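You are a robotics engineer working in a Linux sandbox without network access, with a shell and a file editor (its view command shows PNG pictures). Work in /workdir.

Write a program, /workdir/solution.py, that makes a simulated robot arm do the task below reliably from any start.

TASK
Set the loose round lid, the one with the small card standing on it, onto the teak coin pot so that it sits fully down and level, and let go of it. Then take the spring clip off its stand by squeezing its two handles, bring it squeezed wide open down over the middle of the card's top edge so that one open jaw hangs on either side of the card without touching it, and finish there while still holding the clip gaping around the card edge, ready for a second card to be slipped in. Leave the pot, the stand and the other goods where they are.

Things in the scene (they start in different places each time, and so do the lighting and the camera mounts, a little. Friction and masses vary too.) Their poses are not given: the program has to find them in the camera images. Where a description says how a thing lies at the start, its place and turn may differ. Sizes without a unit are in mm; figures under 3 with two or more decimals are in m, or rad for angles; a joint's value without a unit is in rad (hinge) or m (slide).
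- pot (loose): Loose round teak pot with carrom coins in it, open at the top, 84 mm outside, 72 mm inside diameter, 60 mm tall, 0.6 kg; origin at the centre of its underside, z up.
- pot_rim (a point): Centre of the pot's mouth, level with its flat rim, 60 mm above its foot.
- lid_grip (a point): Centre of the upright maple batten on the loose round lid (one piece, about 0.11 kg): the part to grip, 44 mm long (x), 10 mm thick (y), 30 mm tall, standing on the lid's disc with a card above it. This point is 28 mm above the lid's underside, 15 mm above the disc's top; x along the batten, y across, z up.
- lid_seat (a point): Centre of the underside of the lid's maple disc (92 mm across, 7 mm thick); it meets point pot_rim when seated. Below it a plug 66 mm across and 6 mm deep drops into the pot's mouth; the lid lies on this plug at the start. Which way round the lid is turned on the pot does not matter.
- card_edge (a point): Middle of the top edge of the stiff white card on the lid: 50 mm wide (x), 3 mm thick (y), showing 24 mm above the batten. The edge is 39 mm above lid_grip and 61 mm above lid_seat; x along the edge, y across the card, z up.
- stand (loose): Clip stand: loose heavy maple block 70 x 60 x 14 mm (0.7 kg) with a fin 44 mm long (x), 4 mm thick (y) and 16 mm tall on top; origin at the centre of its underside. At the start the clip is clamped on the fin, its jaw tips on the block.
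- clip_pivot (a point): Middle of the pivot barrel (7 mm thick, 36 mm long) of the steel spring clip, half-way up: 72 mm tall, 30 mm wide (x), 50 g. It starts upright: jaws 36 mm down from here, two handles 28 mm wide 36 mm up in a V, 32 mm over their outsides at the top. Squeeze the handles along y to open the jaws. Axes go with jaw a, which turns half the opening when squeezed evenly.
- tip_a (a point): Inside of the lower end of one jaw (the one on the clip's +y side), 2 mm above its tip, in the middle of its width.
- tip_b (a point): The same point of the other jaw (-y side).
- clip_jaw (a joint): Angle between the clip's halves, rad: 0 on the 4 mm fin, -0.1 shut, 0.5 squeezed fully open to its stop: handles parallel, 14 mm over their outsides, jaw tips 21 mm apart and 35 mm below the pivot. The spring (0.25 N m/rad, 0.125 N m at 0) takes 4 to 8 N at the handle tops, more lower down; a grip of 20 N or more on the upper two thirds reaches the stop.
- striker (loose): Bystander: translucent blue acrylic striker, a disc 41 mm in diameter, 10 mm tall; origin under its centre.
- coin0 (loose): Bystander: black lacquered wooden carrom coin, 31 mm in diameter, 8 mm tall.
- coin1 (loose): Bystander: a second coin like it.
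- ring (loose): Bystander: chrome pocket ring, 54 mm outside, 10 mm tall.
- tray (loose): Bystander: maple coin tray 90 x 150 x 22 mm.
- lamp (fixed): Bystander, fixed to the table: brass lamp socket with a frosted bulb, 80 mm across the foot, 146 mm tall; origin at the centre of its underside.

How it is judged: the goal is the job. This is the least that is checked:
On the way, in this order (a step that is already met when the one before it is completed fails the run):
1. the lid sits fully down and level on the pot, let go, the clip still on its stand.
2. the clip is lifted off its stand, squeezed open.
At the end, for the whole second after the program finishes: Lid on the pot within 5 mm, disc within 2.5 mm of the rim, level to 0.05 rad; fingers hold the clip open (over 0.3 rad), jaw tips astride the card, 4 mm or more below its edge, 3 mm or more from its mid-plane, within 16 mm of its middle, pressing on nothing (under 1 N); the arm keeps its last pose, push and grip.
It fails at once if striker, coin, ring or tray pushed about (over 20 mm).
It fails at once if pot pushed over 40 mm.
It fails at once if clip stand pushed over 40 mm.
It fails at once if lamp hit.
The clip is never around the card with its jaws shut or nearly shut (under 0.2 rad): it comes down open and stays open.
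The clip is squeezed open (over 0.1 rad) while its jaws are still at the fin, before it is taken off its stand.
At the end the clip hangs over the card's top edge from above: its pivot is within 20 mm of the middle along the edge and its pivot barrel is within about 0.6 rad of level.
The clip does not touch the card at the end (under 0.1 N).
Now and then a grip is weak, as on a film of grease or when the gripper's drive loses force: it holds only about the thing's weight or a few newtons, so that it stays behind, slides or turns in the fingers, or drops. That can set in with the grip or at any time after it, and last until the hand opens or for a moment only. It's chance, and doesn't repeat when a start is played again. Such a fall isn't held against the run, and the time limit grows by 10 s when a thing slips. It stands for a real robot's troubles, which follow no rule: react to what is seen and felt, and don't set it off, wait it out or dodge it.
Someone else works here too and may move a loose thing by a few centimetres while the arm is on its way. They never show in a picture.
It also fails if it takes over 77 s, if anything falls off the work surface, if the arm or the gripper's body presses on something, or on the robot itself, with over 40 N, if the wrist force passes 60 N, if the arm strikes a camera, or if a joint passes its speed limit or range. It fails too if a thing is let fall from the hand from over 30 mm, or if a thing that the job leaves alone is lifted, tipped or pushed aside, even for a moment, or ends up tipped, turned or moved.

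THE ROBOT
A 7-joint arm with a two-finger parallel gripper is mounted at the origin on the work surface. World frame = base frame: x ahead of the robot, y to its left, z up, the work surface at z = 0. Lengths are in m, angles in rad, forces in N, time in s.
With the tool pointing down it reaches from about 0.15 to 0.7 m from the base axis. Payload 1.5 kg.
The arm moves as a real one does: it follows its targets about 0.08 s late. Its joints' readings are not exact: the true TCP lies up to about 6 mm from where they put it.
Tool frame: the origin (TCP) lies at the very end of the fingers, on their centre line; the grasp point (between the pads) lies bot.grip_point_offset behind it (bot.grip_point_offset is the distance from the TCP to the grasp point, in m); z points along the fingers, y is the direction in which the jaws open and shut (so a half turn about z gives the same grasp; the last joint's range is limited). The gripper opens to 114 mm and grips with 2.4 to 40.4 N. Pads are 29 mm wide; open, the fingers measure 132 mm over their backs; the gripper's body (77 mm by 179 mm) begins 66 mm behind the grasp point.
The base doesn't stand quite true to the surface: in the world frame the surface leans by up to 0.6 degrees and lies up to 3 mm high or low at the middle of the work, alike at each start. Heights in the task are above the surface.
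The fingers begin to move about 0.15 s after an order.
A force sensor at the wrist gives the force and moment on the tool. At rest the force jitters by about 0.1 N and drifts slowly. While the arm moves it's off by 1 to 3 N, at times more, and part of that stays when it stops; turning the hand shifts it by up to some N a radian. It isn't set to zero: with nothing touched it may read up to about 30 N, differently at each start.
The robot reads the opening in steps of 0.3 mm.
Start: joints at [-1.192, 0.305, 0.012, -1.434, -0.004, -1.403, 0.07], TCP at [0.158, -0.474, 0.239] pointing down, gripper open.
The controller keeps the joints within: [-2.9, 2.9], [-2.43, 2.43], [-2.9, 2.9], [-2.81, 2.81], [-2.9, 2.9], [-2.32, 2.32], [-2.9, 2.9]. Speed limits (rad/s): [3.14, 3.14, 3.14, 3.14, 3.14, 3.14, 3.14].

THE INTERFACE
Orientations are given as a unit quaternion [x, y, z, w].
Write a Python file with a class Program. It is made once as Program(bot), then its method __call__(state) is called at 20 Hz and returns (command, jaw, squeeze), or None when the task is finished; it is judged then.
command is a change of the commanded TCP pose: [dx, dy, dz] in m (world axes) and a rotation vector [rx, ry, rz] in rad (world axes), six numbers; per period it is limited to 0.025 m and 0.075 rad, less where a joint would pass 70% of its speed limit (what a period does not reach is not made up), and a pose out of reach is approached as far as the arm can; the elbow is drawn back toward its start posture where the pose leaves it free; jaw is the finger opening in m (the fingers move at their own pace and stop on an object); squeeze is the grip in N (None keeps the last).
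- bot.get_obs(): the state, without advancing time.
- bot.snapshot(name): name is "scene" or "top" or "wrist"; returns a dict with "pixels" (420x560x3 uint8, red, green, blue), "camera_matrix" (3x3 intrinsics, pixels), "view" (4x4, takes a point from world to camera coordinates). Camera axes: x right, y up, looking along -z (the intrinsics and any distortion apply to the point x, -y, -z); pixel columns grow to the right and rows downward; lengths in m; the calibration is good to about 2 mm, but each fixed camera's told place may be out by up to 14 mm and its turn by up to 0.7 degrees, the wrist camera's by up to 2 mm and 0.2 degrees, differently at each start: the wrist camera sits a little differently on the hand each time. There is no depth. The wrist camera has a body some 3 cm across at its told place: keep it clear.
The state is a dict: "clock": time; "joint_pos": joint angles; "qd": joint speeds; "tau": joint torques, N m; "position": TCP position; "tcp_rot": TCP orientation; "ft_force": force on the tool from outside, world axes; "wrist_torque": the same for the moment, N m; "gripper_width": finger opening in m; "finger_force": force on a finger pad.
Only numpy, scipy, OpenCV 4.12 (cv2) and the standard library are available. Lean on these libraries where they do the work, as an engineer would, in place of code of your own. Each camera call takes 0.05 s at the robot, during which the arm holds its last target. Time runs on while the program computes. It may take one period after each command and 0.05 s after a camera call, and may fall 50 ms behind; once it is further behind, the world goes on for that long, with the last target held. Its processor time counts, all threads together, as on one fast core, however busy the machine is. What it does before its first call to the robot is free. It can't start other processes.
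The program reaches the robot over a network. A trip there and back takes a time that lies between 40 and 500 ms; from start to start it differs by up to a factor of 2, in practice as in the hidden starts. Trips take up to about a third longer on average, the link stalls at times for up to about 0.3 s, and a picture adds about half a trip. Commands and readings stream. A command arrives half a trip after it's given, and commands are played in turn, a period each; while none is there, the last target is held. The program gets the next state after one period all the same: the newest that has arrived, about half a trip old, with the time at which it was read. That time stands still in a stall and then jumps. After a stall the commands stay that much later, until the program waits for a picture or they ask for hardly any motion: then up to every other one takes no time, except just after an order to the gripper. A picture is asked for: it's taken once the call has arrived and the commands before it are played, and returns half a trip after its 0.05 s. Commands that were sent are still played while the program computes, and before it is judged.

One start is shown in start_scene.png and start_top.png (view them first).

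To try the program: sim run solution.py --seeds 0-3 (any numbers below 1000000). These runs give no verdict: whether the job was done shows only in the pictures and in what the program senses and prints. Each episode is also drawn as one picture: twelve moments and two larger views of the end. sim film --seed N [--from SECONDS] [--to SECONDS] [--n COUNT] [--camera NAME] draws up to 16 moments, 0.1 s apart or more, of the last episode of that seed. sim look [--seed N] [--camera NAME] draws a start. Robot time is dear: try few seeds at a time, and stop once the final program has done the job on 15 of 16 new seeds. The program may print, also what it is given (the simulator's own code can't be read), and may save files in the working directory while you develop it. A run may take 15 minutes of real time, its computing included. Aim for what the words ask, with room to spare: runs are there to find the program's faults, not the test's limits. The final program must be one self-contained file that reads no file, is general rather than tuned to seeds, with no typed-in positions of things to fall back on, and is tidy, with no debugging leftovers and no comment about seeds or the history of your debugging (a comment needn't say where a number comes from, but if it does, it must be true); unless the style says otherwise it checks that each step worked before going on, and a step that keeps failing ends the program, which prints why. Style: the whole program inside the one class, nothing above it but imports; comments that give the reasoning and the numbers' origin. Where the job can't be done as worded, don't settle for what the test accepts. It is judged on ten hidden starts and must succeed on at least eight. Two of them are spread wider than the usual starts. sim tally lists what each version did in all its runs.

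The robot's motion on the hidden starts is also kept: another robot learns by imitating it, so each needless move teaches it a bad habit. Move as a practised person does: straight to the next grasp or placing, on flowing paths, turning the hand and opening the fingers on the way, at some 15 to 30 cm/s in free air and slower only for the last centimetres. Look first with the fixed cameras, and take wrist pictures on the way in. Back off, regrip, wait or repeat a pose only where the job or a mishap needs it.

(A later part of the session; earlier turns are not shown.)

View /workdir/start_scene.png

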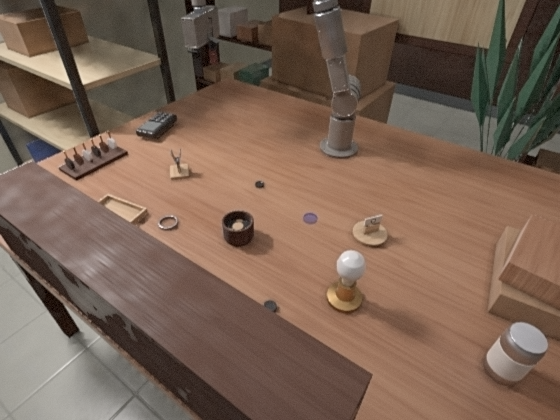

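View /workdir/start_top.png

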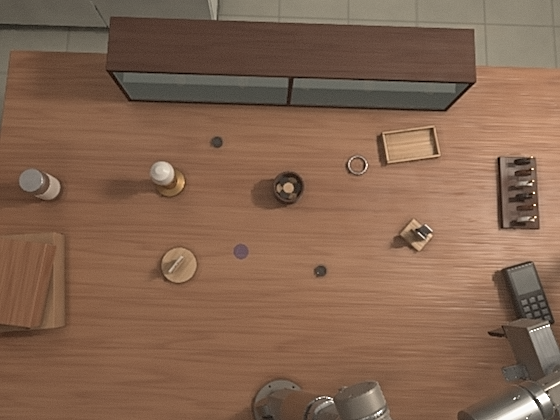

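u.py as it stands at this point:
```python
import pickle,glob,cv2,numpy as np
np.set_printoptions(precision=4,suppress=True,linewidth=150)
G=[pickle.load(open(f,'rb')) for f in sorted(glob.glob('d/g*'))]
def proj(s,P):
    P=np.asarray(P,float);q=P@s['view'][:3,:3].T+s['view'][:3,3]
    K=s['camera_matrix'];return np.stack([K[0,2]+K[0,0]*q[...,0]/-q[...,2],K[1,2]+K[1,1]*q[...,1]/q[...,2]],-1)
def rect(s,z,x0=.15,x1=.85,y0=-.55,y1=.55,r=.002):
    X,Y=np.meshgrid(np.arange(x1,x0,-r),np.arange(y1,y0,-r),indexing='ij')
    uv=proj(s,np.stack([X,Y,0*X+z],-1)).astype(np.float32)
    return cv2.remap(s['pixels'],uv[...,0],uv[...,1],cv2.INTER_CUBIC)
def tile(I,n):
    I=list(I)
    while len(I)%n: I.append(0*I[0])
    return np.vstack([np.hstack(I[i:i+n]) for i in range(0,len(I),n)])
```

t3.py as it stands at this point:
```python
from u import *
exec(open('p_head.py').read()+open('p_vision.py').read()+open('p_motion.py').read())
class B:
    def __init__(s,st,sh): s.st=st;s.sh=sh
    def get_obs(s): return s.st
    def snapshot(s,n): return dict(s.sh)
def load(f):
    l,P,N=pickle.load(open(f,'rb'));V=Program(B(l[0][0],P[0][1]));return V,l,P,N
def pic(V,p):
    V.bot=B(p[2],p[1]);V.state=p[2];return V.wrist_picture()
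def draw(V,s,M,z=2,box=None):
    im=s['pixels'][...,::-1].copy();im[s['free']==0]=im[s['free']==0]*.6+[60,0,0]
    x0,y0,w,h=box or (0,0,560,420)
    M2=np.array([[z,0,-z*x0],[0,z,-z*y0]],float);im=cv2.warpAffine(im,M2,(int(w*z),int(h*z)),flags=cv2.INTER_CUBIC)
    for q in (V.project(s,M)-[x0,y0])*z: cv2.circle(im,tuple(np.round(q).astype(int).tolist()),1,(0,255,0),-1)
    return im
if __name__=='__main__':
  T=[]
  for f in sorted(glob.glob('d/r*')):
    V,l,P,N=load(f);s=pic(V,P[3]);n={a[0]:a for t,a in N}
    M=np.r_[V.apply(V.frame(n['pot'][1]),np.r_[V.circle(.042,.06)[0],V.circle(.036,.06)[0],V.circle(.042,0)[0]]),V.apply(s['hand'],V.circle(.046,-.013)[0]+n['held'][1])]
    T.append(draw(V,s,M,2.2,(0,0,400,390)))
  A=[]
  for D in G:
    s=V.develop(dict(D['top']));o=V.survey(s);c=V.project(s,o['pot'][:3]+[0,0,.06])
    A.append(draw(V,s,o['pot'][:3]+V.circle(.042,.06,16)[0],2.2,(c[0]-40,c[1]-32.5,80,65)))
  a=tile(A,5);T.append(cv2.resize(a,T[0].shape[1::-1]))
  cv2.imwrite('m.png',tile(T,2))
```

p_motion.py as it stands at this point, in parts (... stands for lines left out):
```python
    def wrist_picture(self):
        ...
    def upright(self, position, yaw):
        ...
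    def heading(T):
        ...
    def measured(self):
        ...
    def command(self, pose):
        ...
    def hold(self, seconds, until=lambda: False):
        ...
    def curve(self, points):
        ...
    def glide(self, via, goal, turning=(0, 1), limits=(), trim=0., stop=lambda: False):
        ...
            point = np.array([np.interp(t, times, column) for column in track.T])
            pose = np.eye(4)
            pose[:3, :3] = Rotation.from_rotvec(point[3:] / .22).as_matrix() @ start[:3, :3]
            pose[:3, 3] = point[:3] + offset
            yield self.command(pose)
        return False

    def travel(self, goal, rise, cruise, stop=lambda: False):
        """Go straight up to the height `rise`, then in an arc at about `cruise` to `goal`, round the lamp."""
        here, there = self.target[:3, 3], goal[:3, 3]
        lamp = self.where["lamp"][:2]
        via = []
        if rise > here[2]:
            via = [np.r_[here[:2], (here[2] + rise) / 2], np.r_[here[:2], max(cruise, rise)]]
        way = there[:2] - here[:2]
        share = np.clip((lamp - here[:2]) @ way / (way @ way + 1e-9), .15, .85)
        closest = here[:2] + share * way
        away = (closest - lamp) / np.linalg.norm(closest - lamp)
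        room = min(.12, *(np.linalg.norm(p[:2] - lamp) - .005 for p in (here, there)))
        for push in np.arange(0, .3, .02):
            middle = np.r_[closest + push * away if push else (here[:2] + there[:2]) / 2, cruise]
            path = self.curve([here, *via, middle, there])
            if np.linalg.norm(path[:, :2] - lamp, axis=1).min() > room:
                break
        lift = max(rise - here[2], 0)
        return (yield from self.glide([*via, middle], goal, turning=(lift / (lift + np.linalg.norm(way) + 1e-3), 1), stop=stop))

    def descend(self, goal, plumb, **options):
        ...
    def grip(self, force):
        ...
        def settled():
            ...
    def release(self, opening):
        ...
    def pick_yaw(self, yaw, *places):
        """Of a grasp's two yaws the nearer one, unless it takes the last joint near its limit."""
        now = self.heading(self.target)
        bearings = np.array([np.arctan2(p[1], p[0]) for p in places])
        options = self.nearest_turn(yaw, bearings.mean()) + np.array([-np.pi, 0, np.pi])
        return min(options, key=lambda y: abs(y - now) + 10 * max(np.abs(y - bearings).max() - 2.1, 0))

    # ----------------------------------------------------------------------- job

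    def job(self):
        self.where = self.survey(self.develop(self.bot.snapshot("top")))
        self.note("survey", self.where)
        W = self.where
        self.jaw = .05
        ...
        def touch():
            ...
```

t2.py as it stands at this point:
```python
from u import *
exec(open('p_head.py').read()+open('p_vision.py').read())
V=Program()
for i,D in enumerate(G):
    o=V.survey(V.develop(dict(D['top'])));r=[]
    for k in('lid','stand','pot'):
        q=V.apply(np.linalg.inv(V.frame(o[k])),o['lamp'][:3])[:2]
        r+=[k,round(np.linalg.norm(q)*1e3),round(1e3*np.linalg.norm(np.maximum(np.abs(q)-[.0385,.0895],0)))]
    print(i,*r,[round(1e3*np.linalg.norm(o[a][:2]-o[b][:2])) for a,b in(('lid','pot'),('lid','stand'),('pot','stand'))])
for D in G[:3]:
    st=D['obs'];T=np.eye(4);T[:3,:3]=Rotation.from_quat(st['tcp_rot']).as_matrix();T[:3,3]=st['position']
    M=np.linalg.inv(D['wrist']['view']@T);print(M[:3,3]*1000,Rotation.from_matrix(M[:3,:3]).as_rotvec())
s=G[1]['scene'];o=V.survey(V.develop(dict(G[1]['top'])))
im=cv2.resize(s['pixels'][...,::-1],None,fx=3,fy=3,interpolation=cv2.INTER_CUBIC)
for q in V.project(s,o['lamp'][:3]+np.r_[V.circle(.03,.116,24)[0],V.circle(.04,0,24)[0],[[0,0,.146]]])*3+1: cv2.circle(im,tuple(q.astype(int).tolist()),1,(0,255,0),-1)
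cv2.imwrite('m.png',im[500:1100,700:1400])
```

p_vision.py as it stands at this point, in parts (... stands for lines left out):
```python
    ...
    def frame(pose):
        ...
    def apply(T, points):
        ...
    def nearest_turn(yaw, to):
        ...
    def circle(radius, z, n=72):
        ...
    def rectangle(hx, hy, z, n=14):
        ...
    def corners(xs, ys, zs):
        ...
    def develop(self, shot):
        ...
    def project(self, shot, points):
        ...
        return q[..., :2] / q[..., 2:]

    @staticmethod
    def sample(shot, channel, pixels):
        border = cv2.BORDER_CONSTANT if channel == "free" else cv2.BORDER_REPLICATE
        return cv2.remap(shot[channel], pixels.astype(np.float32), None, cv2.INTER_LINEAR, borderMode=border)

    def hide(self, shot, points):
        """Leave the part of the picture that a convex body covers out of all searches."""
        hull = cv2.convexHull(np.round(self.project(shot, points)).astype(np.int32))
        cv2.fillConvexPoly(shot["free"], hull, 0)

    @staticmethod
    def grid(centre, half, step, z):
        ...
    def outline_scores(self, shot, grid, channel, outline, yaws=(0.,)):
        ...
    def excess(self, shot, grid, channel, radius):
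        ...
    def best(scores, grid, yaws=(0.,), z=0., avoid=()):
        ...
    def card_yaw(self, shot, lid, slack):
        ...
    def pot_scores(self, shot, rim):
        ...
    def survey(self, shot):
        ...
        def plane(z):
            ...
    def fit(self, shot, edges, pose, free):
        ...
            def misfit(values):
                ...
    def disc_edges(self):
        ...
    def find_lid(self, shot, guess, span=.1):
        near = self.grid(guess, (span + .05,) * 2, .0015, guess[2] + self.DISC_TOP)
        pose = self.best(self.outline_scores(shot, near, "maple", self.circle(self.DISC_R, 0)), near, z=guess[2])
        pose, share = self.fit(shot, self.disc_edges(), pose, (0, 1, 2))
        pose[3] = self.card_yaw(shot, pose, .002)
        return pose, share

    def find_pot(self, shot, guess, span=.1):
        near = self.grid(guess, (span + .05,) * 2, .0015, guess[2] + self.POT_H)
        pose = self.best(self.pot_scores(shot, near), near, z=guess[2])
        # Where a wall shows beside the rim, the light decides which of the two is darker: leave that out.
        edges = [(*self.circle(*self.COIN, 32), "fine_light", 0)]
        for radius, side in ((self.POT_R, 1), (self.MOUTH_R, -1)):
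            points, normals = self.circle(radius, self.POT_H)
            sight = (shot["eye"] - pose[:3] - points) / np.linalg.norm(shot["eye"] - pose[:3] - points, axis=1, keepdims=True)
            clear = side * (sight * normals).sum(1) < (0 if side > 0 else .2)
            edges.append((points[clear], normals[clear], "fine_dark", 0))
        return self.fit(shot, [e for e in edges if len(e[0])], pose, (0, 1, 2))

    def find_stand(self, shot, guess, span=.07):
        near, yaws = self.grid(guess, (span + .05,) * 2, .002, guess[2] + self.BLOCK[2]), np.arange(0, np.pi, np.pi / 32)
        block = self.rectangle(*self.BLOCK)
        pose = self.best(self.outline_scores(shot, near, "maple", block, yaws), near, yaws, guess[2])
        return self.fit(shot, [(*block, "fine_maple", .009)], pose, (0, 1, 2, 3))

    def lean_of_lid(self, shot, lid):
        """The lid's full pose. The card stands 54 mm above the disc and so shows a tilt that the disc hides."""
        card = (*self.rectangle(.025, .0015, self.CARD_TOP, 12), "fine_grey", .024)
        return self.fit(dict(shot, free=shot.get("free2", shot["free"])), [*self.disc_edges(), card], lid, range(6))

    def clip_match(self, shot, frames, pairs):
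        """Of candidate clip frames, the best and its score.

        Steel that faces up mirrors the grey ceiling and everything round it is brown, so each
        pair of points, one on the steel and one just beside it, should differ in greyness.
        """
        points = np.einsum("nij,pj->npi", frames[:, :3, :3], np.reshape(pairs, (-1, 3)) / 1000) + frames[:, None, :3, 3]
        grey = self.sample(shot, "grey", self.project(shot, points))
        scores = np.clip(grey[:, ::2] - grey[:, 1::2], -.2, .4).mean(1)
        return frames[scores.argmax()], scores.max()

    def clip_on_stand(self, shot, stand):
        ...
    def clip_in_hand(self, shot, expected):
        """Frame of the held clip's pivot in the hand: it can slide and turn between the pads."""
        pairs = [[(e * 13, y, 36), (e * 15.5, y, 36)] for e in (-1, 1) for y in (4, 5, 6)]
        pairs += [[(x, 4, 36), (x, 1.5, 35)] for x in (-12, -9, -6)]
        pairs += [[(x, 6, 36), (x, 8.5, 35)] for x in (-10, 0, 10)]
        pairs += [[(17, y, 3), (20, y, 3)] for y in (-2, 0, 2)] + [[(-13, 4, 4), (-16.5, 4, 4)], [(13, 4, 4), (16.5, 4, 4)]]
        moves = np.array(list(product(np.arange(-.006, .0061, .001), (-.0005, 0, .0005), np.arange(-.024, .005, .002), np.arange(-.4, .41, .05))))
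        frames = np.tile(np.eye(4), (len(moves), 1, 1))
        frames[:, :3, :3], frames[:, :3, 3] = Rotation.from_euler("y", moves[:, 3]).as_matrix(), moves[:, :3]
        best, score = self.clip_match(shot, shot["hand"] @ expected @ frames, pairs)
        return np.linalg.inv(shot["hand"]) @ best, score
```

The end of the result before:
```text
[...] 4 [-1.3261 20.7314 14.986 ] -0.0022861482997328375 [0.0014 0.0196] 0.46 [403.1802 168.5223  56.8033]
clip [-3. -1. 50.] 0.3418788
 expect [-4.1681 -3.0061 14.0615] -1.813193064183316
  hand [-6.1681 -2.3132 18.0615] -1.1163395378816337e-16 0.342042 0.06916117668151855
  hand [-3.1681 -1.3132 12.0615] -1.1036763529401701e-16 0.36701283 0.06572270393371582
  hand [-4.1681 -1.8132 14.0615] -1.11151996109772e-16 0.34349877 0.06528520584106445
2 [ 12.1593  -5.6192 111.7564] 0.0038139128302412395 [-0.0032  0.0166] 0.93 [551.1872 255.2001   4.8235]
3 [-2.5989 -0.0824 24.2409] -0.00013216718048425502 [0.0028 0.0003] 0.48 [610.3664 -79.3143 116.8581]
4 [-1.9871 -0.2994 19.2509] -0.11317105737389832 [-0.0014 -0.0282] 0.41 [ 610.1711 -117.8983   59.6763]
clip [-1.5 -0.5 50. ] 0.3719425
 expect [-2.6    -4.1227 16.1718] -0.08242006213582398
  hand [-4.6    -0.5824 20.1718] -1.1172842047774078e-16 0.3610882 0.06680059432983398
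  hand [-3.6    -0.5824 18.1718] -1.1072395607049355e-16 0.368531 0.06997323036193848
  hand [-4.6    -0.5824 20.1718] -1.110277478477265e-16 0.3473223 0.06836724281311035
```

```bash
cd /workdir; python3 - <<'E'
s=open('p_motion.py').read()
s=s[:s.index("    # ----------------------------------------------------------------------- job")]
open('p_motion.py','w').write(s)
s=open('p_vision.py').read()
s=s.replace('self.fit(dict(shot, free=shot.get("free2", shot["free"])), [','self.fit(shot, [')
s=s.replace("def hide(self, shot, points):","def hide(self, shot, points, free=0):").replace('shot["free"], hull, 0)','shot["free"], hull, free)')
s=s.replace("def clip_match(self, shot, frames, pairs):","def clip_match(self, shot, frames, pairs, penalty=0):").replace("-.2, .4).mean(1)","-.2, .4).mean(1) - penalty")
s=s.replace("shot[\"hand\"] @ expected @ frames, pairs)","shot[\"hand\"] @ expected @ frames, pairs, np.abs(moves) @ [4, 0, 3, .05])")
s=s.replace("""        pose[3] = self.card_yaw(shot, pose, .002)
        return pose, share""","""        pose[3] = self.card_yaw(shot, pose, .004)
        return self.lean_of_lid(shot, pose)""").replace("pose, share = self.fit(shot, self.disc_edges(), pose, (0, 1, 2))","pose, _ = self.fit(shot, self.disc_edges(), pose, (0, 1, 2))")
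s=s.replace("points, normals = self.circle(radius, self.POT_H)","points, normals = self.circle(radius - .0002, self.POT_H)")
open('p_vision.py','w').write(s)
E
cat > p_job.py <<'E'
    def pushed(self, limit):
        """A test for `stop`: has the force from below grown by `limit` within the last half second?

        The sensor's zero is unknown and wanders with the motion, so only a quick rise counts.
        """
        history = {}

        def test():
            now = self.state["clock"]
            history[now] = self.state["ft_force"][2]
            earlier = [f for t, f in history.items() if now - .6 < t < now - .1] or [next(iter(history.values()))]
            return history[now] - np.median(earlier) > limit

        return test

    def ease_off(self):
        """Take back the way that was commanded beyond a contact, so that the arm stops pressing."""
        pose = self.target.copy()
        pose[2, 3] = self.state["position"][2]
        yield from self.glide([], pose)

    # ----------------------------------------------------------------------- job

    def job(self):
        self.where = self.survey(self.develop(self.bot.snapshot("top")))
        self.note("survey", *[v[:4] for v in self.where.values()])
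        for _ in range(4):
            if (yield from self.pick_lid()) and (yield from self.seat_lid()):
                break
        else:
            raise self.Failure("the lid could not be seated on the pot in four tries")
        for _ in range(4):
            if (yield from self.pick_clip()) and (yield from self.present_clip()):
                return
        raise self.Failure("the clip could not be brought over the card in four tries")

    def look_for(self, name, find, yaw, height, rise):
        """Go to above a thing and find it in a wrist picture. Returns its pose and the picture."""
        guess = self.where[name]
        for attempt in range(3):
            hover = self.upright(guess[:3] + [0, 0, height + .05 * attempt], yaw)
            yield from self.travel(hover, rise)
            shot = self.wrist_picture()
            pose, share = find(shot, guess, .07 + .05 * attempt)
            self.note(name, pose, round(share, 2))
            if share > .45:
                pose[3] = self.nearest_turn(pose[3], yaw) if np.abs(pose[4:]).max() == 0 else pose[3]
                self.where[name] = pose
                return pose, shot
            if share > .25:
                guess = np.r_[pose[:2], guess[2:]]
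        raise self.Failure(f"the {name} cannot be found")

    def pick_lid(self):
        self.jaw = .05
        rough = self.where["lid"]
        yaw = self.pick_yaw(rough[3], rough)
        lid, _ = yield from self.look_for("lid", self.find_lid, yaw, .115, rough[2] + .10)
        goal = self.upright(self.apply(self.frame(lid), [0, 0, self.LID_TCP]), self.nearest_turn(lid[3], yaw))
        if (yield from self.descend(goal, .05, limits=[(.05, .12), (.012, .05)], stop=self.pushed(8))):
            self.note("bumped")
            return False
        width = yield from self.grip(20)
        self.note("gripped", width, self.state["position"] - goal[:3, 3])
        return .008 < width < .013

    def seat_lid(self):
        def lost():
            return self.state["gripper_width"] < .0015

        pot = self.where["pot"]
        yaw = self.pick_yaw(self.where["stand"][3], self.where["stand"], pot)
        rise = self.where["lid"][2] + .10
        for attempt in range(4):
            a = np.linspace(-.9, .9, 7)
            spots = self.apply(self.upright([*pot[:2], .145], yaw), np.c_[-.06 * np.cos(a), .08 * np.sin(a), 0 * a])
            spot = min(spots, key=lambda p: np.linalg.norm(p - self.target[:3, 3]) + 5 * max(.11 - np.linalg.norm(p[:2] - self.where["lamp"][:2]), 0))
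            if (yield from self.travel(self.upright(spot, yaw), rise, stop=lost)):
                return self.lid_lost()
            rise = .11
            shot = self.wrist_picture()
            held, share = self.held_lid(shot)
            self.note("held", (np.linalg.inv(shot["hand"]) @ self.frame(held))[:3, 3], held[4:], round(share, 2))
            if share < .3:
                return self.lid_lost()
            self.hide(shot, self.apply(self.frame(held), self.circle(self.DISC_R + .002, .01)[0]))
            found, share = self.find_pot(shot, pot)
            self.note("pot", found, round(share, 2))
            pot = found
            if share < .4:
                continue
            self.where["pot"] = pot
            grasp = np.linalg.inv(shot["hand"]) @ self.frame(held)
            self.sideways = grasp[1, 3]
            seat = np.r_[pot[:2], pot[2] + self.POT_H - self.PLUG, held[3], 0, 0]
            goal = self.upright(seat[:3], yaw)
            if abs(held[4]) > .04:
                goal = goal @ self.frame([0, 0, 0, 0, held[4], 0])
            goal[:3, 3] -= goal[:3, :3] @ grasp[:3, 3] + [0, 0, .005]
            touch = self.pushed(3.5)
            stopped = yield from self.descend(goal, .03, limits=[(.03, .04), (.016, .016)],
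                                              stop=lambda: (touch() and self.state["position"][2] < goal[2, 3] + .035) or lost())
            if lost():
                return self.lid_lost()
            high = self.state["position"][2] - goal[2, 3] - .005
            self.note("touch", stopped, self.state["position"] - goal[:3, 3], "high", round(high, 4))
            if stopped:
                yield from self.ease_off()
                if high > .004:
                    lid, share = self.held_lid(self.wrist_picture())
                    self.note("high", lid - seat, share)
                    if lid[2] - seat[2] > .004:
                        continue
            yield from self.release(.055)
            shot = self.wrist_picture()
            lid, share = self.fit(shot, self.disc_edges(), seat, (0, 1, 2))
            lid, share = self.lean_of_lid(shot, lid)
            self.note("seated", lid - seat, round(share, 2))
            self.where["lid"] = lid
            return share > .25 and np.hypot(*lid[4:]) < .055 and np.linalg.norm(lid[:2] - seat[:2]) < .006
        raise self.Failure("the lid does not go down into the pot")

    def held_lid(self, shot):
        hand = shot["hand"]
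        guesses = [np.r_[self.apply(hand, [0, 0, self.LID_TCP + slid]), self.heading(hand), 0, 0] for slid in (0, .012, .024, .036)]
        lid, share = max((self.fit(shot, self.disc_edges(), guess, (0, 1, 2)) for guess in guesses), key=lambda r: r[1])
        self.hide(shot, self.apply(self.frame(lid), self.corners((0, .031), (-.005, .005), (.043, self.CARD_TOP))), 1)
        return self.lean_of_lid(shot, lid)

    def lid_lost(self):
        self.note("lid lost", self.state["position"])
        self.where["lid"] = np.r_[self.state["position"][:2], self.where["lid"][2], self.heading(self.target), 0, 0]
        return False

    def pick_clip(self):
        self.jaw = .055
        yaw = self.pick_yaw(self.where["stand"][3], self.where["stand"], self.where["pot"])
        stand, shot = yield from self.look_for("stand", self.find_stand, yaw, .13, .135)
        clip, score = self.clip_on_stand(shot, stand)
        self.note("clip", (np.linalg.inv(self.frame(stand)) @ clip)[:3, 3], score)
        if score < .15:
            self.bot.snapshot("top"); self.bot.snapshot("scene")
            raise self.Failure("the clip is not on its stand")
        goal = self.upright(clip[:3, 3] + [0, 0, self.CLIP_TCP], stand[3])
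        goal[:3, 3] -= goal[:3, 1] * self.sideways
        if (yield from self.descend(goal, .035, limits=[(.035, .10), (.012, .05)], stop=self.pushed(8))):
            self.note("bumped")
            return False
        width = yield from self.grip(35)
        self.note("gripped", width, self.state["position"] - goal[:3, 3])
        return .011 < width < .017

    def present_clip(self):
        def lost():
            return not .011 < self.state["gripper_width"] < .019

        lid = self.where["lid"]
        yaw = self.nearest_turn(lid[3], self.heading(self.target))
        expected = self.frame([0, self.sideways, self.CLIP_TCP, 0, 0, 0]) @ self.DOWN
        reach = self.CLIP_TCP + self.JAW_LEN
        if (yield from self.travel(self.upright(lid[:3] + [0, 0, self.CARD_TOP + reach + .03], yaw), .10, stop=lost)):
            self.note("clip lost", self.state["position"], self.state["gripper_width"])
            yield from self.hold(.5)
            self.wrist_picture()
            return False
        shot = self.wrist_picture()
        clip, score = self.clip_in_hand(shot, expected)
        self.note("inhand", clip[:3, 3], clip[0, 2], score)
        self.hide(shot, self.apply(shot["hand"] @ clip, self.corners((-.019, .019), (-.013, .013), (-.036, .036))))
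        lid, share = self.find_lid(shot, lid)
        self.note("card", lid, share, self.nearest_turn(lid[3], yaw) - yaw)
        goal = self.upright(lid[:3] + [0, 0, self.CARD_TOP - .014], self.nearest_turn(lid[3], yaw))
        goal[:3, 3] -= goal[:3, :3] @ self.apply(clip, [0, 0, -self.JAW_LEN])
        r = yield from self.descend(goal, .024, limits=[(.024, .05)], stop=lost)
        yield from self.hold(.3)
        shot = self.wrist_picture()
        clip, score = self.clip_in_hand(shot, expected)
        self.hide(shot, self.apply(shot["hand"] @ clip, self.corners((-.019, .019), (-.013, .013), (-.036, .036))))
        lid, share = self.fit(shot, self.disc_edges(), lid, (0, 1, 2))
        self.note("end", r, self.apply(np.linalg.inv(self.frame(lid)) @ shot["hand"] @ clip, [0, 0, -self.JAW_LEN]) - [0, 0, self.CARD_TOP], share, score, self.state["gripper_width"])
        return True
E
python3 - <<'E'
s=open('/workdir/p_motion.py').read()
s=s.replace("def travel(self, goal, rise, cruise, stop","def travel(self, goal, rise, stop").replace('''        via = []
''','''        via, cruise = [], max(there[2] + .01, (here[2] + there[2]) / 2, rise + .02)
''').replace("max(cruise, rise)","cruise")
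open('/workdir/p_motion.py','w').write(s)
E
mkdir -p old; mv d/r* old/; cat p_head.py p_vision.py p_motion.py p_job.py p_dbg.py > dbg.py; sim run dbg.py --seeds 1-8 | grep -v drawn
```

```text
seed 1: ran (18.32 s, 0.34 s of it while the program computed)
  peaks (forces smoothed over 0.04 s; joint_speed as a share of its limit): {'wrist_N': 10.37, 'joint_speed': 0.35}
  printed:
    d/r1799222027177928308.pkl
    0.13 survey [0.6075 0.3425 0.     0.    ] [0.395 0.195 0.    0.   ] [ 0.5125 -0.205   0.      1.2217] [0.585  0.1175 0.     2.258 ]
    2.71 lid [ 0.5277 -0.2298  0.0036  1.2191  0.0096 -0.0187] 0.93
    4.69 gripped 0.010069999999999999 [-0.001   0.0002 -0.0006]
    7.44 held [-0.0001 -0.0018  0.0205] [0.015 0.003] 0.53
    7.44 pot [ 0.4096  0.1777 -0.0003  0.      0.      0.    ] 0.6
    9.33 touch True [-0.0004 -0.0012  0.0087] high 0.0037
    10.08 seated [-0.0005 -0.0011  0.0033  0.0253  0.0064  0.0272] 0.42
    11.72 stand [0.5996 0.0994 0.0039 2.2461 0.     0.    ] 0.93
    11.72 clip [-0.004 -0.001  0.05 ] 0.3463329
    13.61 gripped 0.013515 [0.0005 0.0004 0.0003]
    15.26 inhand [ 0.     -0.0018  0.011 ] -1.1062034476459142e-16 0.3652451932430267
    15.26 card [  0.4091   0.1769   0.0562 831.5109   0.0142   0.0151] 0.5333333333333333 -0.14002524500863167
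    16.74 end False [-0.0002  0.0017 -0.0154] 0.7222222222222222 0.3365044295787811 0.013515
seed 2: ran (18.52 s, 0.33 s of it while the program computed)
  peaks (forces smoothed over 0.04 s; joint_speed as a share of its limit): {'wrist_N': 9.73, 'joint_speed': 0.35}; upsets: ['lid was moved 19 mm at 3.4 s']
  printed:
    d/r1799222027412088738.pkl
    0.12 survey [0.69 0.3  0.   0.  ] [ 0.6275 -0.115   0.      0.    ] [0.5475 0.2675 0.     1.8151] [ 0.548  -0.2605  0.      2.5525]
    4.03 lid [ 0.5512  0.2552  0.0049  1.8168  0.0041 -0.0162] 0.97
    5.95 gripped 0.010069999999999999 [-0.0003 -0.0007 -0.0006]
    8.10 held [-0.0004  0.      0.0196] [0.0005 0.0001] 0.57
    8.10 pot [ 0.6109 -0.1176  0.0029  0.      0.      0.    ] 0.71
    10.02 touch True [-0.0005 -0.0008  0.0074] high 0.0024
    10.77 seated [-0.0001 -0.0012  0.0022 -0.016  -0.0122  0.0017] 0.48
    12.28 stand [ 0.5342 -0.2622  0.0005  2.5061  0.      0.    ] 0.64
    12.28 clip [-0.002  -0.0005  0.05  ] 0.37490723
    14.10 gripped 0.013515 [ 0.0009 -0.      0.0004]
    15.65 inhand [ 0.     -0.0005  0.011 ] -1.1101768840704869e-16 0.3802614212036132
    15.65 card [ 0.6111 -0.1182  0.0579  2.5947  0.0131 -0.0178] 0.5666666666666667 0.05826406854725252
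    17.02 end False [-0.0005 -0.0006 -0.0148] 0.7083333333333334 0.37214779853820795 0.013515
seed 3: ran (23.18 s, 0.31 s of it while the program computed)
  peaks (forces smoothed over 0.04 s; joint_speed as a share of its limit): {'wrist_N': 10.85, 'joint_speed': 0.4}; upsets: ['lid was moved 25 mm at 1.4 s']
  printed:
    d/r1799222027685195397.pkl
    0.12 survey [0.57  0.295 0.    0.   ] [0.39  0.325 0.    0.   ] [ 0.4925 -0.385   0.      0.6283] [ 0.5725 -0.02    0.      2.7489]
    2.62 lid [ 0.4811 -0.354   0.0026  0.6477 -0.0184 -0.0147] 0.66
    4.62 gripped 0.009805 [-0.0005 -0.0004 -0.001 ]
    5.22 lid lost [ 0.4783 -0.3531  0.0882]
    5.57 lid [ 0.4792 -0.3525  0.0028  0.6404 -0.0237 -0.0099] 0.64
    7.53 gripped 0.009805 [ 0.0005  0.0003 -0.0005]
    11.32 held [ 0.0007 -0.0006  0.0202] [0.0066 0.0085] 0.63
    11.32 pot [0.3907 0.333  0.0054 0.     0.     0.    ] 0.48
    13.03 touch True [-0.0008 -0.0003  0.0102] high 0.0052
    13.18 high [-0.0014 -0.0006  0.0002 -0.0007  0.0069  0.0027] 0.6
    13.93 seated [-0.001  -0.0004 -0.0009  0.0058 -0.0155  0.0178] 0.55
    16.28 stand [ 0.572  -0.0102 -0.0007  2.7017  0.      0.    ] 0.71
    16.28 clip [-0.0025  0.      0.05  ] 0.34834945
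    18.08 gripped 0.013515 [0.001  0.0012 0.    ]
    20.33 inhand [-0.     -0.0006  0.011 ] -1.1094020301936397e-16 0.3083507120609283
    20.33 card [ 0.3893  0.3335  0.0581  2.75    0.0081 -0.0192] 0.5833333333333334 0.0025930877257280827
    21.70 end False [-0.0008  0.     -0.015 ] 0.7361111111111112 0.3065302968025207 0.013515
seed 4: ran (18.09 s, 0.34 s of it while the program computed)
  peaks (forces smoothed over 0.04 s; joint_speed as a share of its limit): {'wrist_N': 9.55, 'joint_speed': 0.24}
  printed:
    d/r1799222027758221852.pkl
    0.13 survey [0.5775 0.35   0.     0.    ] [0.5875 0.0025 0.     0.    ] [0.5325 0.1275 0.     1.885 ] [ 0.5025 -0.165   0.      1.7671]
    3.54 lid [ 0.5451  0.1276  0.0024  1.9282  0.0087 -0.0189] 0.87
    5.67 gripped 0.009805 [-0.0011  0.0003 -0.0005]
    6.97 held [0.0016 0.     0.0198] [-0.0084 -0.0042] 0.62
    6.97 pot [ 0.5987 -0.0001  0.0029  0.      0.      0.    ] 0.51
    9.17 touch True [-0.0002  0.0015  0.0055] high 0.0005
    9.92 seated [ 0.0001  0.0014  0.0005  0.0349 -0.0016  0.0213] 0.51
    11.55 stand [ 0.52   -0.1696 -0.0015  1.8304  0.      0.    ] 0.96
    11.55 clip [ 0.002  -0.0015  0.05  ] 0.37848997
    13.47 gripped 0.013515 [ 0.0007 -0.0004  0.0003]
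    15.12 inhand [0.    0.    0.009] -1.110380158128593e-16 0.36759952926635736
    15.12 card [ 0.5991  0.002   0.0564  1.7714 -0.0064 -0.0171] 0.5916666666666667 -0.015423598218953671
    16.52 end False [ 0.0003 -0.0004 -0.0146] 0.7361111111111112 0.3463071408271789 0.013515
seed 5: ran (21.22 s, 0.34 s of it while the program computed)
  peaks (forces smoothed over 0.04 s; joint_speed as a share of its limit): {'wrist_N': 6.81, 'joint_speed': 0.38}
  printed:
    d/r1799222046605609051.pkl
    0.13 survey [0.5775 0.44   0.     0.    ] [ 0.475 -0.21   0.     0.   ] [ 0.675  -0.0025  0.      2.1293] [0.4125 0.3425 0.     0.1963]
    3.46 lid [ 0.6822 -0.0029  0.005   2.1365  0.012  -0.0149] 0.92
    5.43 gripped 0.009805 [-0.0012 -0.0002 -0.0011]
    7.73 held [ 0.0008 -0.0003  0.0196] [-0.0039  0.0048] 0.56
    7.73 pot [ 0.4817 -0.2111  0.0012  0.      0.      0.    ] 0.69
    9.81 touch True [-0.0006 -0.0001  0.0051] high 0.0001
    10.56 seated [-0.0003 -0.0003 -0.0002  0.0117 -0.0192  0.0099] 0.41
    13.53 stand [ 0.4131  0.3435 -0.0038  0.1721  0.      0.    ] 0.68
    13.53 clip [0.002 0.001 0.05 ] 0.35377786
    15.36 gripped 0.013779999999999999 [-0.002   0.0011 -0.0002]
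    18.26 inhand [ 0.001  -0.0008  0.009 ] -1.1104118115389745e-16 0.3774146938323974
    18.26 card [ 0.482  -0.2115  0.0549  0.1967 -0.0128 -0.0019] 0.5833333333333334 -0.0025174729630428327
    19.66 end False [ 0.0022 -0.0005 -0.0173] 0.7083333333333334 0.3621904609203338 0.013779999999999999
seed 6: ran (20.03 s, 0.34 s of it while the program computed)
  peaks (forces smoothed over 0.04 s; joint_speed as a share of its limit): {'wrist_N': 7.87, 'joint_speed': 0.43}
  printed:
    d/r1799222046617375747.pkl
    0.13 survey [0.605  0.3575 0.     0.    ] [ 0.58   -0.2625  0.      0.    ] [0.4425 0.025  0.     1.7453] [0.5355 0.19   0.     0.0982]
    3.07 lid [ 0.4483  0.0307  0.0036  1.7387  0.0052 -0.0218] 0.83
    4.99 gripped 0.010069999999999999 [-0.0018 -0.0014 -0.0005]
    7.33 held [-0.001   0.      0.0202] [0.015  0.0029] 0.59
    7.33 pot [ 0.5808 -0.2589  0.0047  0.      0.      0.    ] 0.62
    9.36 touch True [-0.0007 -0.0004  0.0061] high 0.0011
    10.11 seated [-0.0011 -0.0005  0.0014  0.0193  0.0086  0.0073] 0.48
    12.67 stand [0.5431 0.1936 0.0038 0.0436 0.     0.    ] 0.79
    12.67 clip [ 0.001  -0.0005  0.05  ] 0.35329533
    14.49 gripped 0.013515 [-0.0014  0.0037  0.0002]
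    16.99 inhand [0.    0.    0.011] -1.1070600754061865e-16 0.33838063478469843
    16.99 card [ 0.5808 -0.2593  0.0585  0.0859 -0.0066 -0.0054] 0.6083333333333333 -0.023042772449295867
    18.48 end False [-0.0001 -0.0012 -0.0151] 0.6944444444444444 0.28370544314384455 0.013515
seed 7: ran (21.53 s, 0.3 s of it while the program computed)
  peaks (forces smoothed over 0.04 s; joint_speed as a share of its limit): {'wrist_N': 8.69, 'joint_speed': 0.42}
  printed:
    d/r1799222048196998895.pkl
    0.14 survey [0.5325 0.3625 0.     0.    ] [ 0.4575 -0.34    0.      0.    ] [0.48   0.18   0.     2.6878] [0.6    0.0705 0.     0.8836]
    3.73 lid [ 0.4832  0.1824  0.004   2.685   0.0179 -0.0121] 0.9
    5.68 gripped 0.009805 [-0.0012  0.0008 -0.0006]
    8.73 held [ 0.003  -0.0008  0.0196] [-0.0235 -0.0024] 0.64
    8.73 pot [ 0.4601 -0.34    0.0022  0.      0.      0.    ] 0.6
    10.78 touch True [-0.0006  0.0003  0.0063] high 0.0013
    11.63 seated [-0.0003 -0.0002  0.0003 -0.0051 -0.0174 -0.0211] 0.52
    14.28 stand [0.6024 0.072  0.004  0.851  0.     0.    ] 0.86
    14.28 clip [-0.0025  0.001   0.05  ] 0.3826485
    16.17 gripped 0.013515 [ 0.0004 -0.003   0.0002]
    18.57 inhand [ 0.001  -0.0008  0.011 ] -1.1109921171962821e-16 0.34521458363533014
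    18.57 card [ 0.46   -0.3404  0.0561  0.9143 -0.0101 -0.0097] 0.5833333333333334 0.035400979049759584
    19.99 end False [ 0.0002 -0.0006 -0.0149] 0.7361111111111112 0.32193429088592523 0.013515
seed 8: ran (17.32 s, 0.25 s of it while the program computed)
  peaks (forces smoothed over 0.04 s; joint_speed as a share of its limit): {'wrist_N': 14.6, 'joint_speed': 0.25}; upsets: ['lid was moved 16 mm at 2.2 s']
  printed:
    d/r1799222062382888376.pkl
    0.16 survey [0.56   0.3075 0.     0.    ] [0.4425 0.07   0.     0.    ] [ 0.4275 -0.2575  0.      0.1745] [0.56   0.168  0.     0.3927]
    2.75 lid [ 0.4376 -0.2385  0.0013  0.2226 -0.0244 -0.0077] 0.87
    4.82 gripped 0.009805 [-0.002  -0.0007 -0.0009]
    6.57 held [ 0.0021 -0.001   0.0196] [-0.0147 -0.0045] 0.53
    6.57 pot [0.4418 0.0763 0.0005 0.     0.     0.    ] 0.6
    8.57 touch True [-0.0001  0.0001  0.0072] high 0.0022
    9.32 seated [ 0.0002 -0.0001  0.0036 -0.0045 -0.0068  0.0017] 0.46
    10.88 stand [ 0.5581  0.1767 -0.0006  0.344   0.      0.    ] 0.7
    10.88 clip [-0.0045  0.001   0.05  ] 0.38459384
    12.80 gripped 0.013515 [ 0.001  -0.0049  0.0006]
    14.30 inhand [ 0.001 -0.001  0.007] -1.1134495629966912e-16 0.3633905079364776
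    14.30 card [  0.4421   0.0766   0.0561 107.2099  -0.0128  -0.0037] 0.6 0.007757769468556219
    15.77 end False [ 0.0003 -0.     -0.0148] 0.7361111111111112 0.3582812275886535 0.013515
8 run
```

```bash
cd /workdir; cat > lg.py <<'E'
from u import *
import sys
l,P,N=pickle.load(open(sys.argv[1],'rb'));a,b=map(float,sys.argv[2:4]);f0=None
np.set_printoptions(precision=1,floatmode='fixed')
for st,T,j in l:
  if a<st['clock']<b:
    if f0 is None:f0=st['ft_force']
    print(f"{st['clock']:.2f}",st['position']*1e3,T[:3,3]*1e3,st['ft_force']-f0,round(st['finger_force'],1),round(st['gripper_width']*1e3,1),j)
E
python3 lg.py d/r1799222062382888376.pkl 10.8 13.6; echo; python3 lg.py d/r1799222027685195397.pkl 12.2 13.6;echo; python3 lg.py d/r1799222027685195397.pkl 4.3 5.6
```

```text
10.83 [546.1 156.3 136.1] [560.0 168.0 130.0] [0.0 0.0 0.0] 0.0 55.1 0.055
10.88 [551.1 160.2 134.0] [559.7 168.3 129.2] [ 0.4  0.6 -0.9] 0.0 55.1 0.055
11.15 [559.6 166.9 130.2] [559.0 169.2 127.0] [ 0.4  0.3 -0.1] 0.0 55.1 0.055
11.20 [559.6 167.0 130.2] [557.8 170.5 123.3] [ 0.1  0.1 -0.1] 0.0 55.1 0.055
11.25 [559.6 167.1 130.1] [556.5 172.1 118.0] [0.5 0.1 0.0] 0.0 55.1 0.055
11.30 [559.6 167.2 129.9] [555.2 173.7 111.3] [0.3 0.0 0.1] 0.0 55.1 0.055
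11.35 [560.7 167.8 129.2] [554.2 174.8 103.9] [ 0.5 -0.6  0.4] 0.0 55.1 0.055
11.40 [561.4 168.3 126.7] [553.9 175.2  97.6] [1.5 0.0 0.5] 0.0 55.1 0.055
11.45 [559.6 169.1 121.9] [553.9 175.2  92.5] [ 0.3 -0.1  0.2] 0.0 55.1 0.055
11.50 [557.9 171.7 115.4] [553.9 175.2  87.6] [ 1.4 -0.0  0.1] 0.0 55.1 0.055
11.55 [556.0 174.0 108.0] [553.9 175.2  82.6] [ 0.7 -0.1  0.0] 0.0 55.1 0.055
11.60 [554.5 176.5 101.1] [553.9 175.2  77.7] [0.9 0.5 0.3] 0.0 55.1 0.055
11.65 [553.5 178.6  95.0] [553.9 174.9  73.6] [ 0.4  1.5 -1.0] 0.0 55.1 0.055
11.70 [553.5 177.7  89.9] [553.9 174.7  70.9] [ 0.1 -0.0 -0.0] 0.0 55.1 0.055
11.75 [553.8 176.4  85.3] [554.0 174.6  68.5] [0.6 0.1 0.6] 0.0 55.1 0.055
11.80 [554.1 175.5  80.6] [553.9 174.6  66.0] [ 0.6 -0.7  0.6] 0.0 55.1 0.055
11.85 [553.9 174.7  76.0] [553.9 174.7  63.5] [0.5 0.1 0.0] 0.0 55.1 0.055
11.90 [553.8 173.9  72.2] [553.9 174.8  61.3] [-0.1 -0.2  0.1] 0.0 55.1 0.055
11.95 [554.0 173.3  69.5] [553.9 174.9  60.4] [ 0.9 -0.2 -0.0] 0.0 55.1 0.055
12.00 [554.3 172.8  67.1] [553.9 174.9  60.4] [0.5 0.4 0.1] 0.0 55.1 0.0
12.05 [554.4 172.3  64.7] [553.9 174.9  60.4] [ 1.0 -0.3 -0.7] 0.0 55.1 0.0
12.10 [554.4 172.2  62.4] [553.9 174.9  60.4] [ 0.5  0.2 -0.3] 0.0 55.1 0.0
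12.15 [554.0 172.9  60.6] [553.9 174.9  60.4] [-0.2  0.2 -0.2] 0.0 55.1 0.0
12.20 [553.7 173.5  59.9] [553.9 174.9  60.4] [ 0.1  0.2 -0.2] 0.0 55.1 0.0
12.25 [553.8 174.0  59.9] [553.9 174.9  60.4] [ 0.7 -0.4  0.1] 0.0 55.1 0.0
12.30 [553.6 174.4  59.9] [553.9 174.9  60.4] [0.2 0.1 0.2] 0.0 53.3 0.0
12.35 [553.4 174.7  59.9] [553.9 174.9  60.4] [0.5 0.5 0.3] 0.0 48.8 0.0
12.40 [553.3 174.9  59.9] [553.9 174.9  60.4] [ 0.9 -0.2  0.1] 0.0 43.7 0.0
12.45 [553.2 175.1  60.0] [553.9 174.9  60.4] [ 0.6 -0.2  0.3] 0.0 38.2 0.0
12.50 [553.1 175.1  60.0] [553.9 174.9  60.4] [ 0.8 -0.1  0.3] 0.0 32.6 0.0
12.55 [553.5 174.2  60.4] [553.9 174.9  60.4] [ 0.6 -0.6  3.8] 7.3 27.0 0.0
12.60 [554.1 172.4  60.9] [553.9 174.9  60.4] [ 0.3 -1.0  8.4] 8.4 21.5 0.0
12.65 [554.7 171.0  61.1] [553.9 174.9  60.4] [ 0.2 -0.7  7.6] 10.7 15.9 0.0
12.70 [554.9 170.3  61.0] [553.9 174.9  60.4] [ 0.9 -0.7  5.9] 35.0 13.5 0.0
12.75 [554.9 170.3  61.0] [553.9 174.9  60.4] [ 0.7 -0.9  6.2] 35.0 13.5 0.0
12.80 [554.9 170.3  61.0] [553.9 174.9  61.3] [ 0.7 -0.9  6.1] 35.0 13.5 0.0
12.85 [554.9 170.3  61.0] [553.9 174.9  63.9] [ 0.7 -0.6  5.9] 35.0 13.5 0.0
12.90 [554.9 170.3  61.0] [553.9 174.9  68.2] [ 0.9 -0.7  5.8] 35.0 13.5 0.0
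12.95 [554.9 170.3  61.0] [553.9 174.9  74.3] [ 0.6 -0.6  5.6] 35.0 13.5 0.0
13.00 [554.9 170.3  61.0] [553.9 174.9  82.2] [ 0.9 -0.8  4.8] 35.0 13.5 0.0
13.05 [554.6 170.5  61.1] [553.9 174.9  91.7] [ 2.1 -1.2  1.1] 35.0 13.5 0.0
13.10 [551.3 172.8  61.4] [553.9 174.9 103.0] [-0.1  1.8 -2.2] 35.0 13.5 0.0
13.15 [548.9 173.0  64.4] [553.9 174.9 116.1] [ 1.1 -0.7 -1.7] 35.0 13.5 0.0
13.20 [548.2 174.0  71.1] [553.9 174.9 130.1] [-0.4 -0.4 -2.7] 35.0 13.5 0.0
13.25 [549.5 175.4  80.0] [553.9 174.9 144.0] [-0.1  1.2 -1.7] 35.0 13.5 0.0
13.30 [551.1 175.1  90.5] [553.6 174.7 158.0] [ 1.9  1.9 -0.4] 35.0 13.5 0.0
13.35 [550.9 174.4 102.6] [552.5 173.7 171.8] [-0.1 -0.1 -2.0] 35.0 13.5 0.0
13.40 [551.5 174.2 115.9] [550.2 171.7 184.6] [-0.4  0.1 -1.3] 35.0 13.5 0.0
13.45 [551.9 173.9 129.9] [546.8 168.7 195.0] [ 0.0 -0.3 -0.2] 35.0 13.5 0.0
13.50 [552.1 173.7 144.0] [542.4 164.8 202.6] [ 1.4 -0.8 -1.1] 35.0 13.5 0.0
13.55 [551.5 173.6 158.0] [537.2 160.2 207.7] [ 2.1 -0.8 -0.7] 35.0 13.5 0.0

12.23 [390.6 329.8 107.7] [389.8 332.7  99.5] [0.0 0.0 0.0] 20.0 9.8 0.0
12.28 [390.5 330.6 104.5] [389.8 332.9  97.5] [-1.2  0.6 -0.4] 20.0 9.8 0.0
12.33 [391.2 331.5 102.9] [389.7 333.0  95.6] [-0.4  0.1 -0.1] 20.0 9.8 0.0
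12.38 [391.9 332.6 101.6] [389.5 333.0  93.6] [-0.4  1.1 -0.1] 20.0 9.8 0.0
12.43 [392.0 333.2 100.2] [389.3 332.9  91.6] [-0.5  0.7 -0.3] 20.0 9.8 0.0
12.48 [391.7 333.5  98.2] [389.2 332.9  90.2] [-0.3  0.8 -0.3] 20.0 9.8 0.0
12.53 [391.0 333.5  96.1] [389.1 332.8  89.4] [-0.7  0.5  0.1] 20.0 9.8 0.0
12.58 [390.5 333.3  93.8] [389.0 332.7  88.6] [-0.4  0.8 -0.8] 20.0 9.8 0.0
12.63 [389.9 333.1  91.8] [389.0 332.7  87.8] [-0.3  0.5 -0.4] 20.0 9.8 0.0
12.68 [389.4 332.8  90.3] [389.0 332.7  87.1] [-0.5  0.7 -0.5] 20.0 9.8 0.0
12.73 [389.2 332.7  89.3] [389.1 332.7  86.3] [-0.6  0.7 -0.4] 20.0 9.8 0.0
12.78 [389.1 332.6  88.4] [389.2 332.7  85.5] [-0.7  0.5 -0.3] 20.0 9.8 0.0
12.83 [389.0 332.5  87.5] [389.2 332.7  84.7] [-0.8  0.3 -0.2] 20.0 9.8 0.0
12.88 [389.0 332.5  86.7] [389.3 332.7  83.9] [-0.4  0.8 -0.5] 20.0 9.8 0.0
12.93 [389.0 332.4  85.8] [389.4 332.8  83.1] [-0.2  1.1 -0.5] 20.0 9.8 0.0
12.98 [389.0 332.4  85.0] [389.4 332.8  82.3] [-0.5  0.8  0.9] 20.0 9.8 0.0
13.03 [389.0 332.4  84.8] [389.4 332.8  82.9] [-1.1  0.4  4.9] 20.0 9.8 0.0
13.08 [388.9 332.4  84.7] [389.4 332.8  84.3] [-1.3  0.1  7.8] 20.0 9.8 0.0
13.13 [388.8 332.4  84.4] [389.4 332.8  84.8] [-1.3  0.2  9.1] 20.0 9.8 0.0
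13.18 [388.5 332.5  84.1] [389.4 332.8  84.8] [-1.2  0.1  8.2] 20.0 9.8 0.055
13.38 [388.6 332.5  84.3] [389.4 332.8  84.8] [-0.5  0.4  4.0] 20.0 9.8 0.055
13.43 [388.6 332.5  84.3] [389.4 332.8  84.8] [-0.1  0.5  3.7] 20.0 9.8 0.055
13.48 [388.6 332.5  84.3] [389.4 332.8  84.8] [-0.5  0.5  4.5] 20.0 9.8 0.055
13.53 [388.6 332.5  84.3] [389.4 332.8  84.8] [-0.7  0.5  4.1] 20.0 9.8 0.055
13.58 [388.0 332.4  83.9] [389.4 332.8  84.8] [-1.0  0.6 -0.1] 0.0 11.1 0.055

4.32 [ 479.9 -354.2   22.7] [ 480.3 -353.7   23.6] [0.0 0.0 0.0] 0.0 28.6 0.0
4.37 [ 479.8 -354.1   22.6] [ 480.3 -353.7   23.6] [-0.2  0.1  0.0] 0.0 22.8 0.0
4.42 [ 479.8 -354.1   22.5] [ 480.3 -353.7   23.6] [-0.3  0.1 -0.0] 0.0 17.2 0.0
4.47 [ 479.8 -354.1   22.4] [ 480.3 -353.7   23.6] [-0.3  0.3  0.0] 0.0 11.7 0.0
4.52 [ 480.1 -354.5   22.6] [ 480.3 -353.7   23.6] [ 0.1 -0.2 -0.6] 19.9 9.8 0.0
4.57 [ 480.1 -354.4   22.6] [ 480.3 -353.7   23.6] [-0.1  0.0  0.8] 19.9 9.8 0.0
4.62 [ 480.1 -354.4   22.6] [ 480.3 -353.7   24.5] [-0.3 -0.1  1.6] 19.9 9.8 0.0
4.67 [ 480.1 -354.4   22.6] [ 480.3 -353.7   27.1] [-0.3  0.4  2.5] 19.9 10.1 0.0
4.72 [ 480.2 -354.5   22.2] [ 480.3 -353.7   31.4] [ 0.1 -0.0  0.1] 6.5 10.1 0.0
4.77 [ 479.8 -354.2   22.1] [ 480.3 -353.7   37.4] [-0.4  0.2  0.1] 3.8 10.1 0.0
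4.82 [ 479.6 -353.9   22.1] [ 480.3 -353.7   45.2] [ 0.3 -0.2 -0.8] 3.6 10.1 0.0
4.87 [ 477.9 -352.6   23.5] [ 480.3 -353.7   54.8] [-0.4  1.0 -1.4] 3.6 10.1 0.0
4.92 [ 476.7 -351.7   26.9] [ 480.3 -353.7   66.0] [-0.6  0.5 -2.3] 3.6 10.1 0.0
4.97 [ 476.6 -351.7   33.2] [ 480.3 -353.7   79.0] [-0.7  0.3 -1.8] 3.6 10.1 0.0
5.02 [ 476.7 -351.8   41.7] [ 480.3 -353.7   91.3] [ 0.4  0.3 -1.6] 3.6 10.1 0.0
5.07 [ 477.0 -352.0   51.7] [ 480.3 -353.7  101.8] [ 1.0 -0.7 -0.7] 0.0 5.8 0.0
5.12 [ 477.4 -352.3   63.2] [ 480.3 -353.6  110.6] [ 0.7 -0.6 -1.2] 3.5 2.9 0.0
5.17 [ 477.8 -352.5   75.8] [ 479.9 -351.9  118.2] [ 0.2 -0.3 -0.7] 0.0 1.6 0.0
5.22 [ 478.3 -353.1   88.2] [ 479.8 -351.9  118.9] [-0.3 -1.3  0.3] 0.0 0.5 0.05
5.27 [ 478.6 -353.4   99.2] [ 479.6 -352.1  121.0] [ 1.0 -0.6 -0.4] 0.0 0.5 0.05
5.32 [ 478.5 -353.2  108.3] [ 479.2 -352.4  122.6] [ 0.6 -1.2  0.8] 0.0 0.5 0.05
5.37 [ 478.1 -352.5  114.9] [ 478.9 -352.6  122.3] [0.3 0.1 1.8] 0.0 0.5 0.05
5.42 [ 478.4 -351.6  117.7] [ 478.6 -352.9  120.4] [-0.0  0.5  0.3] 0.0 0.5 0.05
5.47 [ 478.6 -351.7  119.2] [ 478.4 -353.0  118.3] [-0.1  0.5 -0.5] 0.0 1.3 0.05
5.52 [ 478.3 -352.1  120.3] [ 478.3 -353.1  117.6] [-0.2  0.6 -0.0] 0.0 5.0 0.05
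5.57 [ 477.9 -352.7  120.3] [ 478.3 -353.1  116.8] [-0.0  0.2 -0.1] 0.0 10.1 0.05
```

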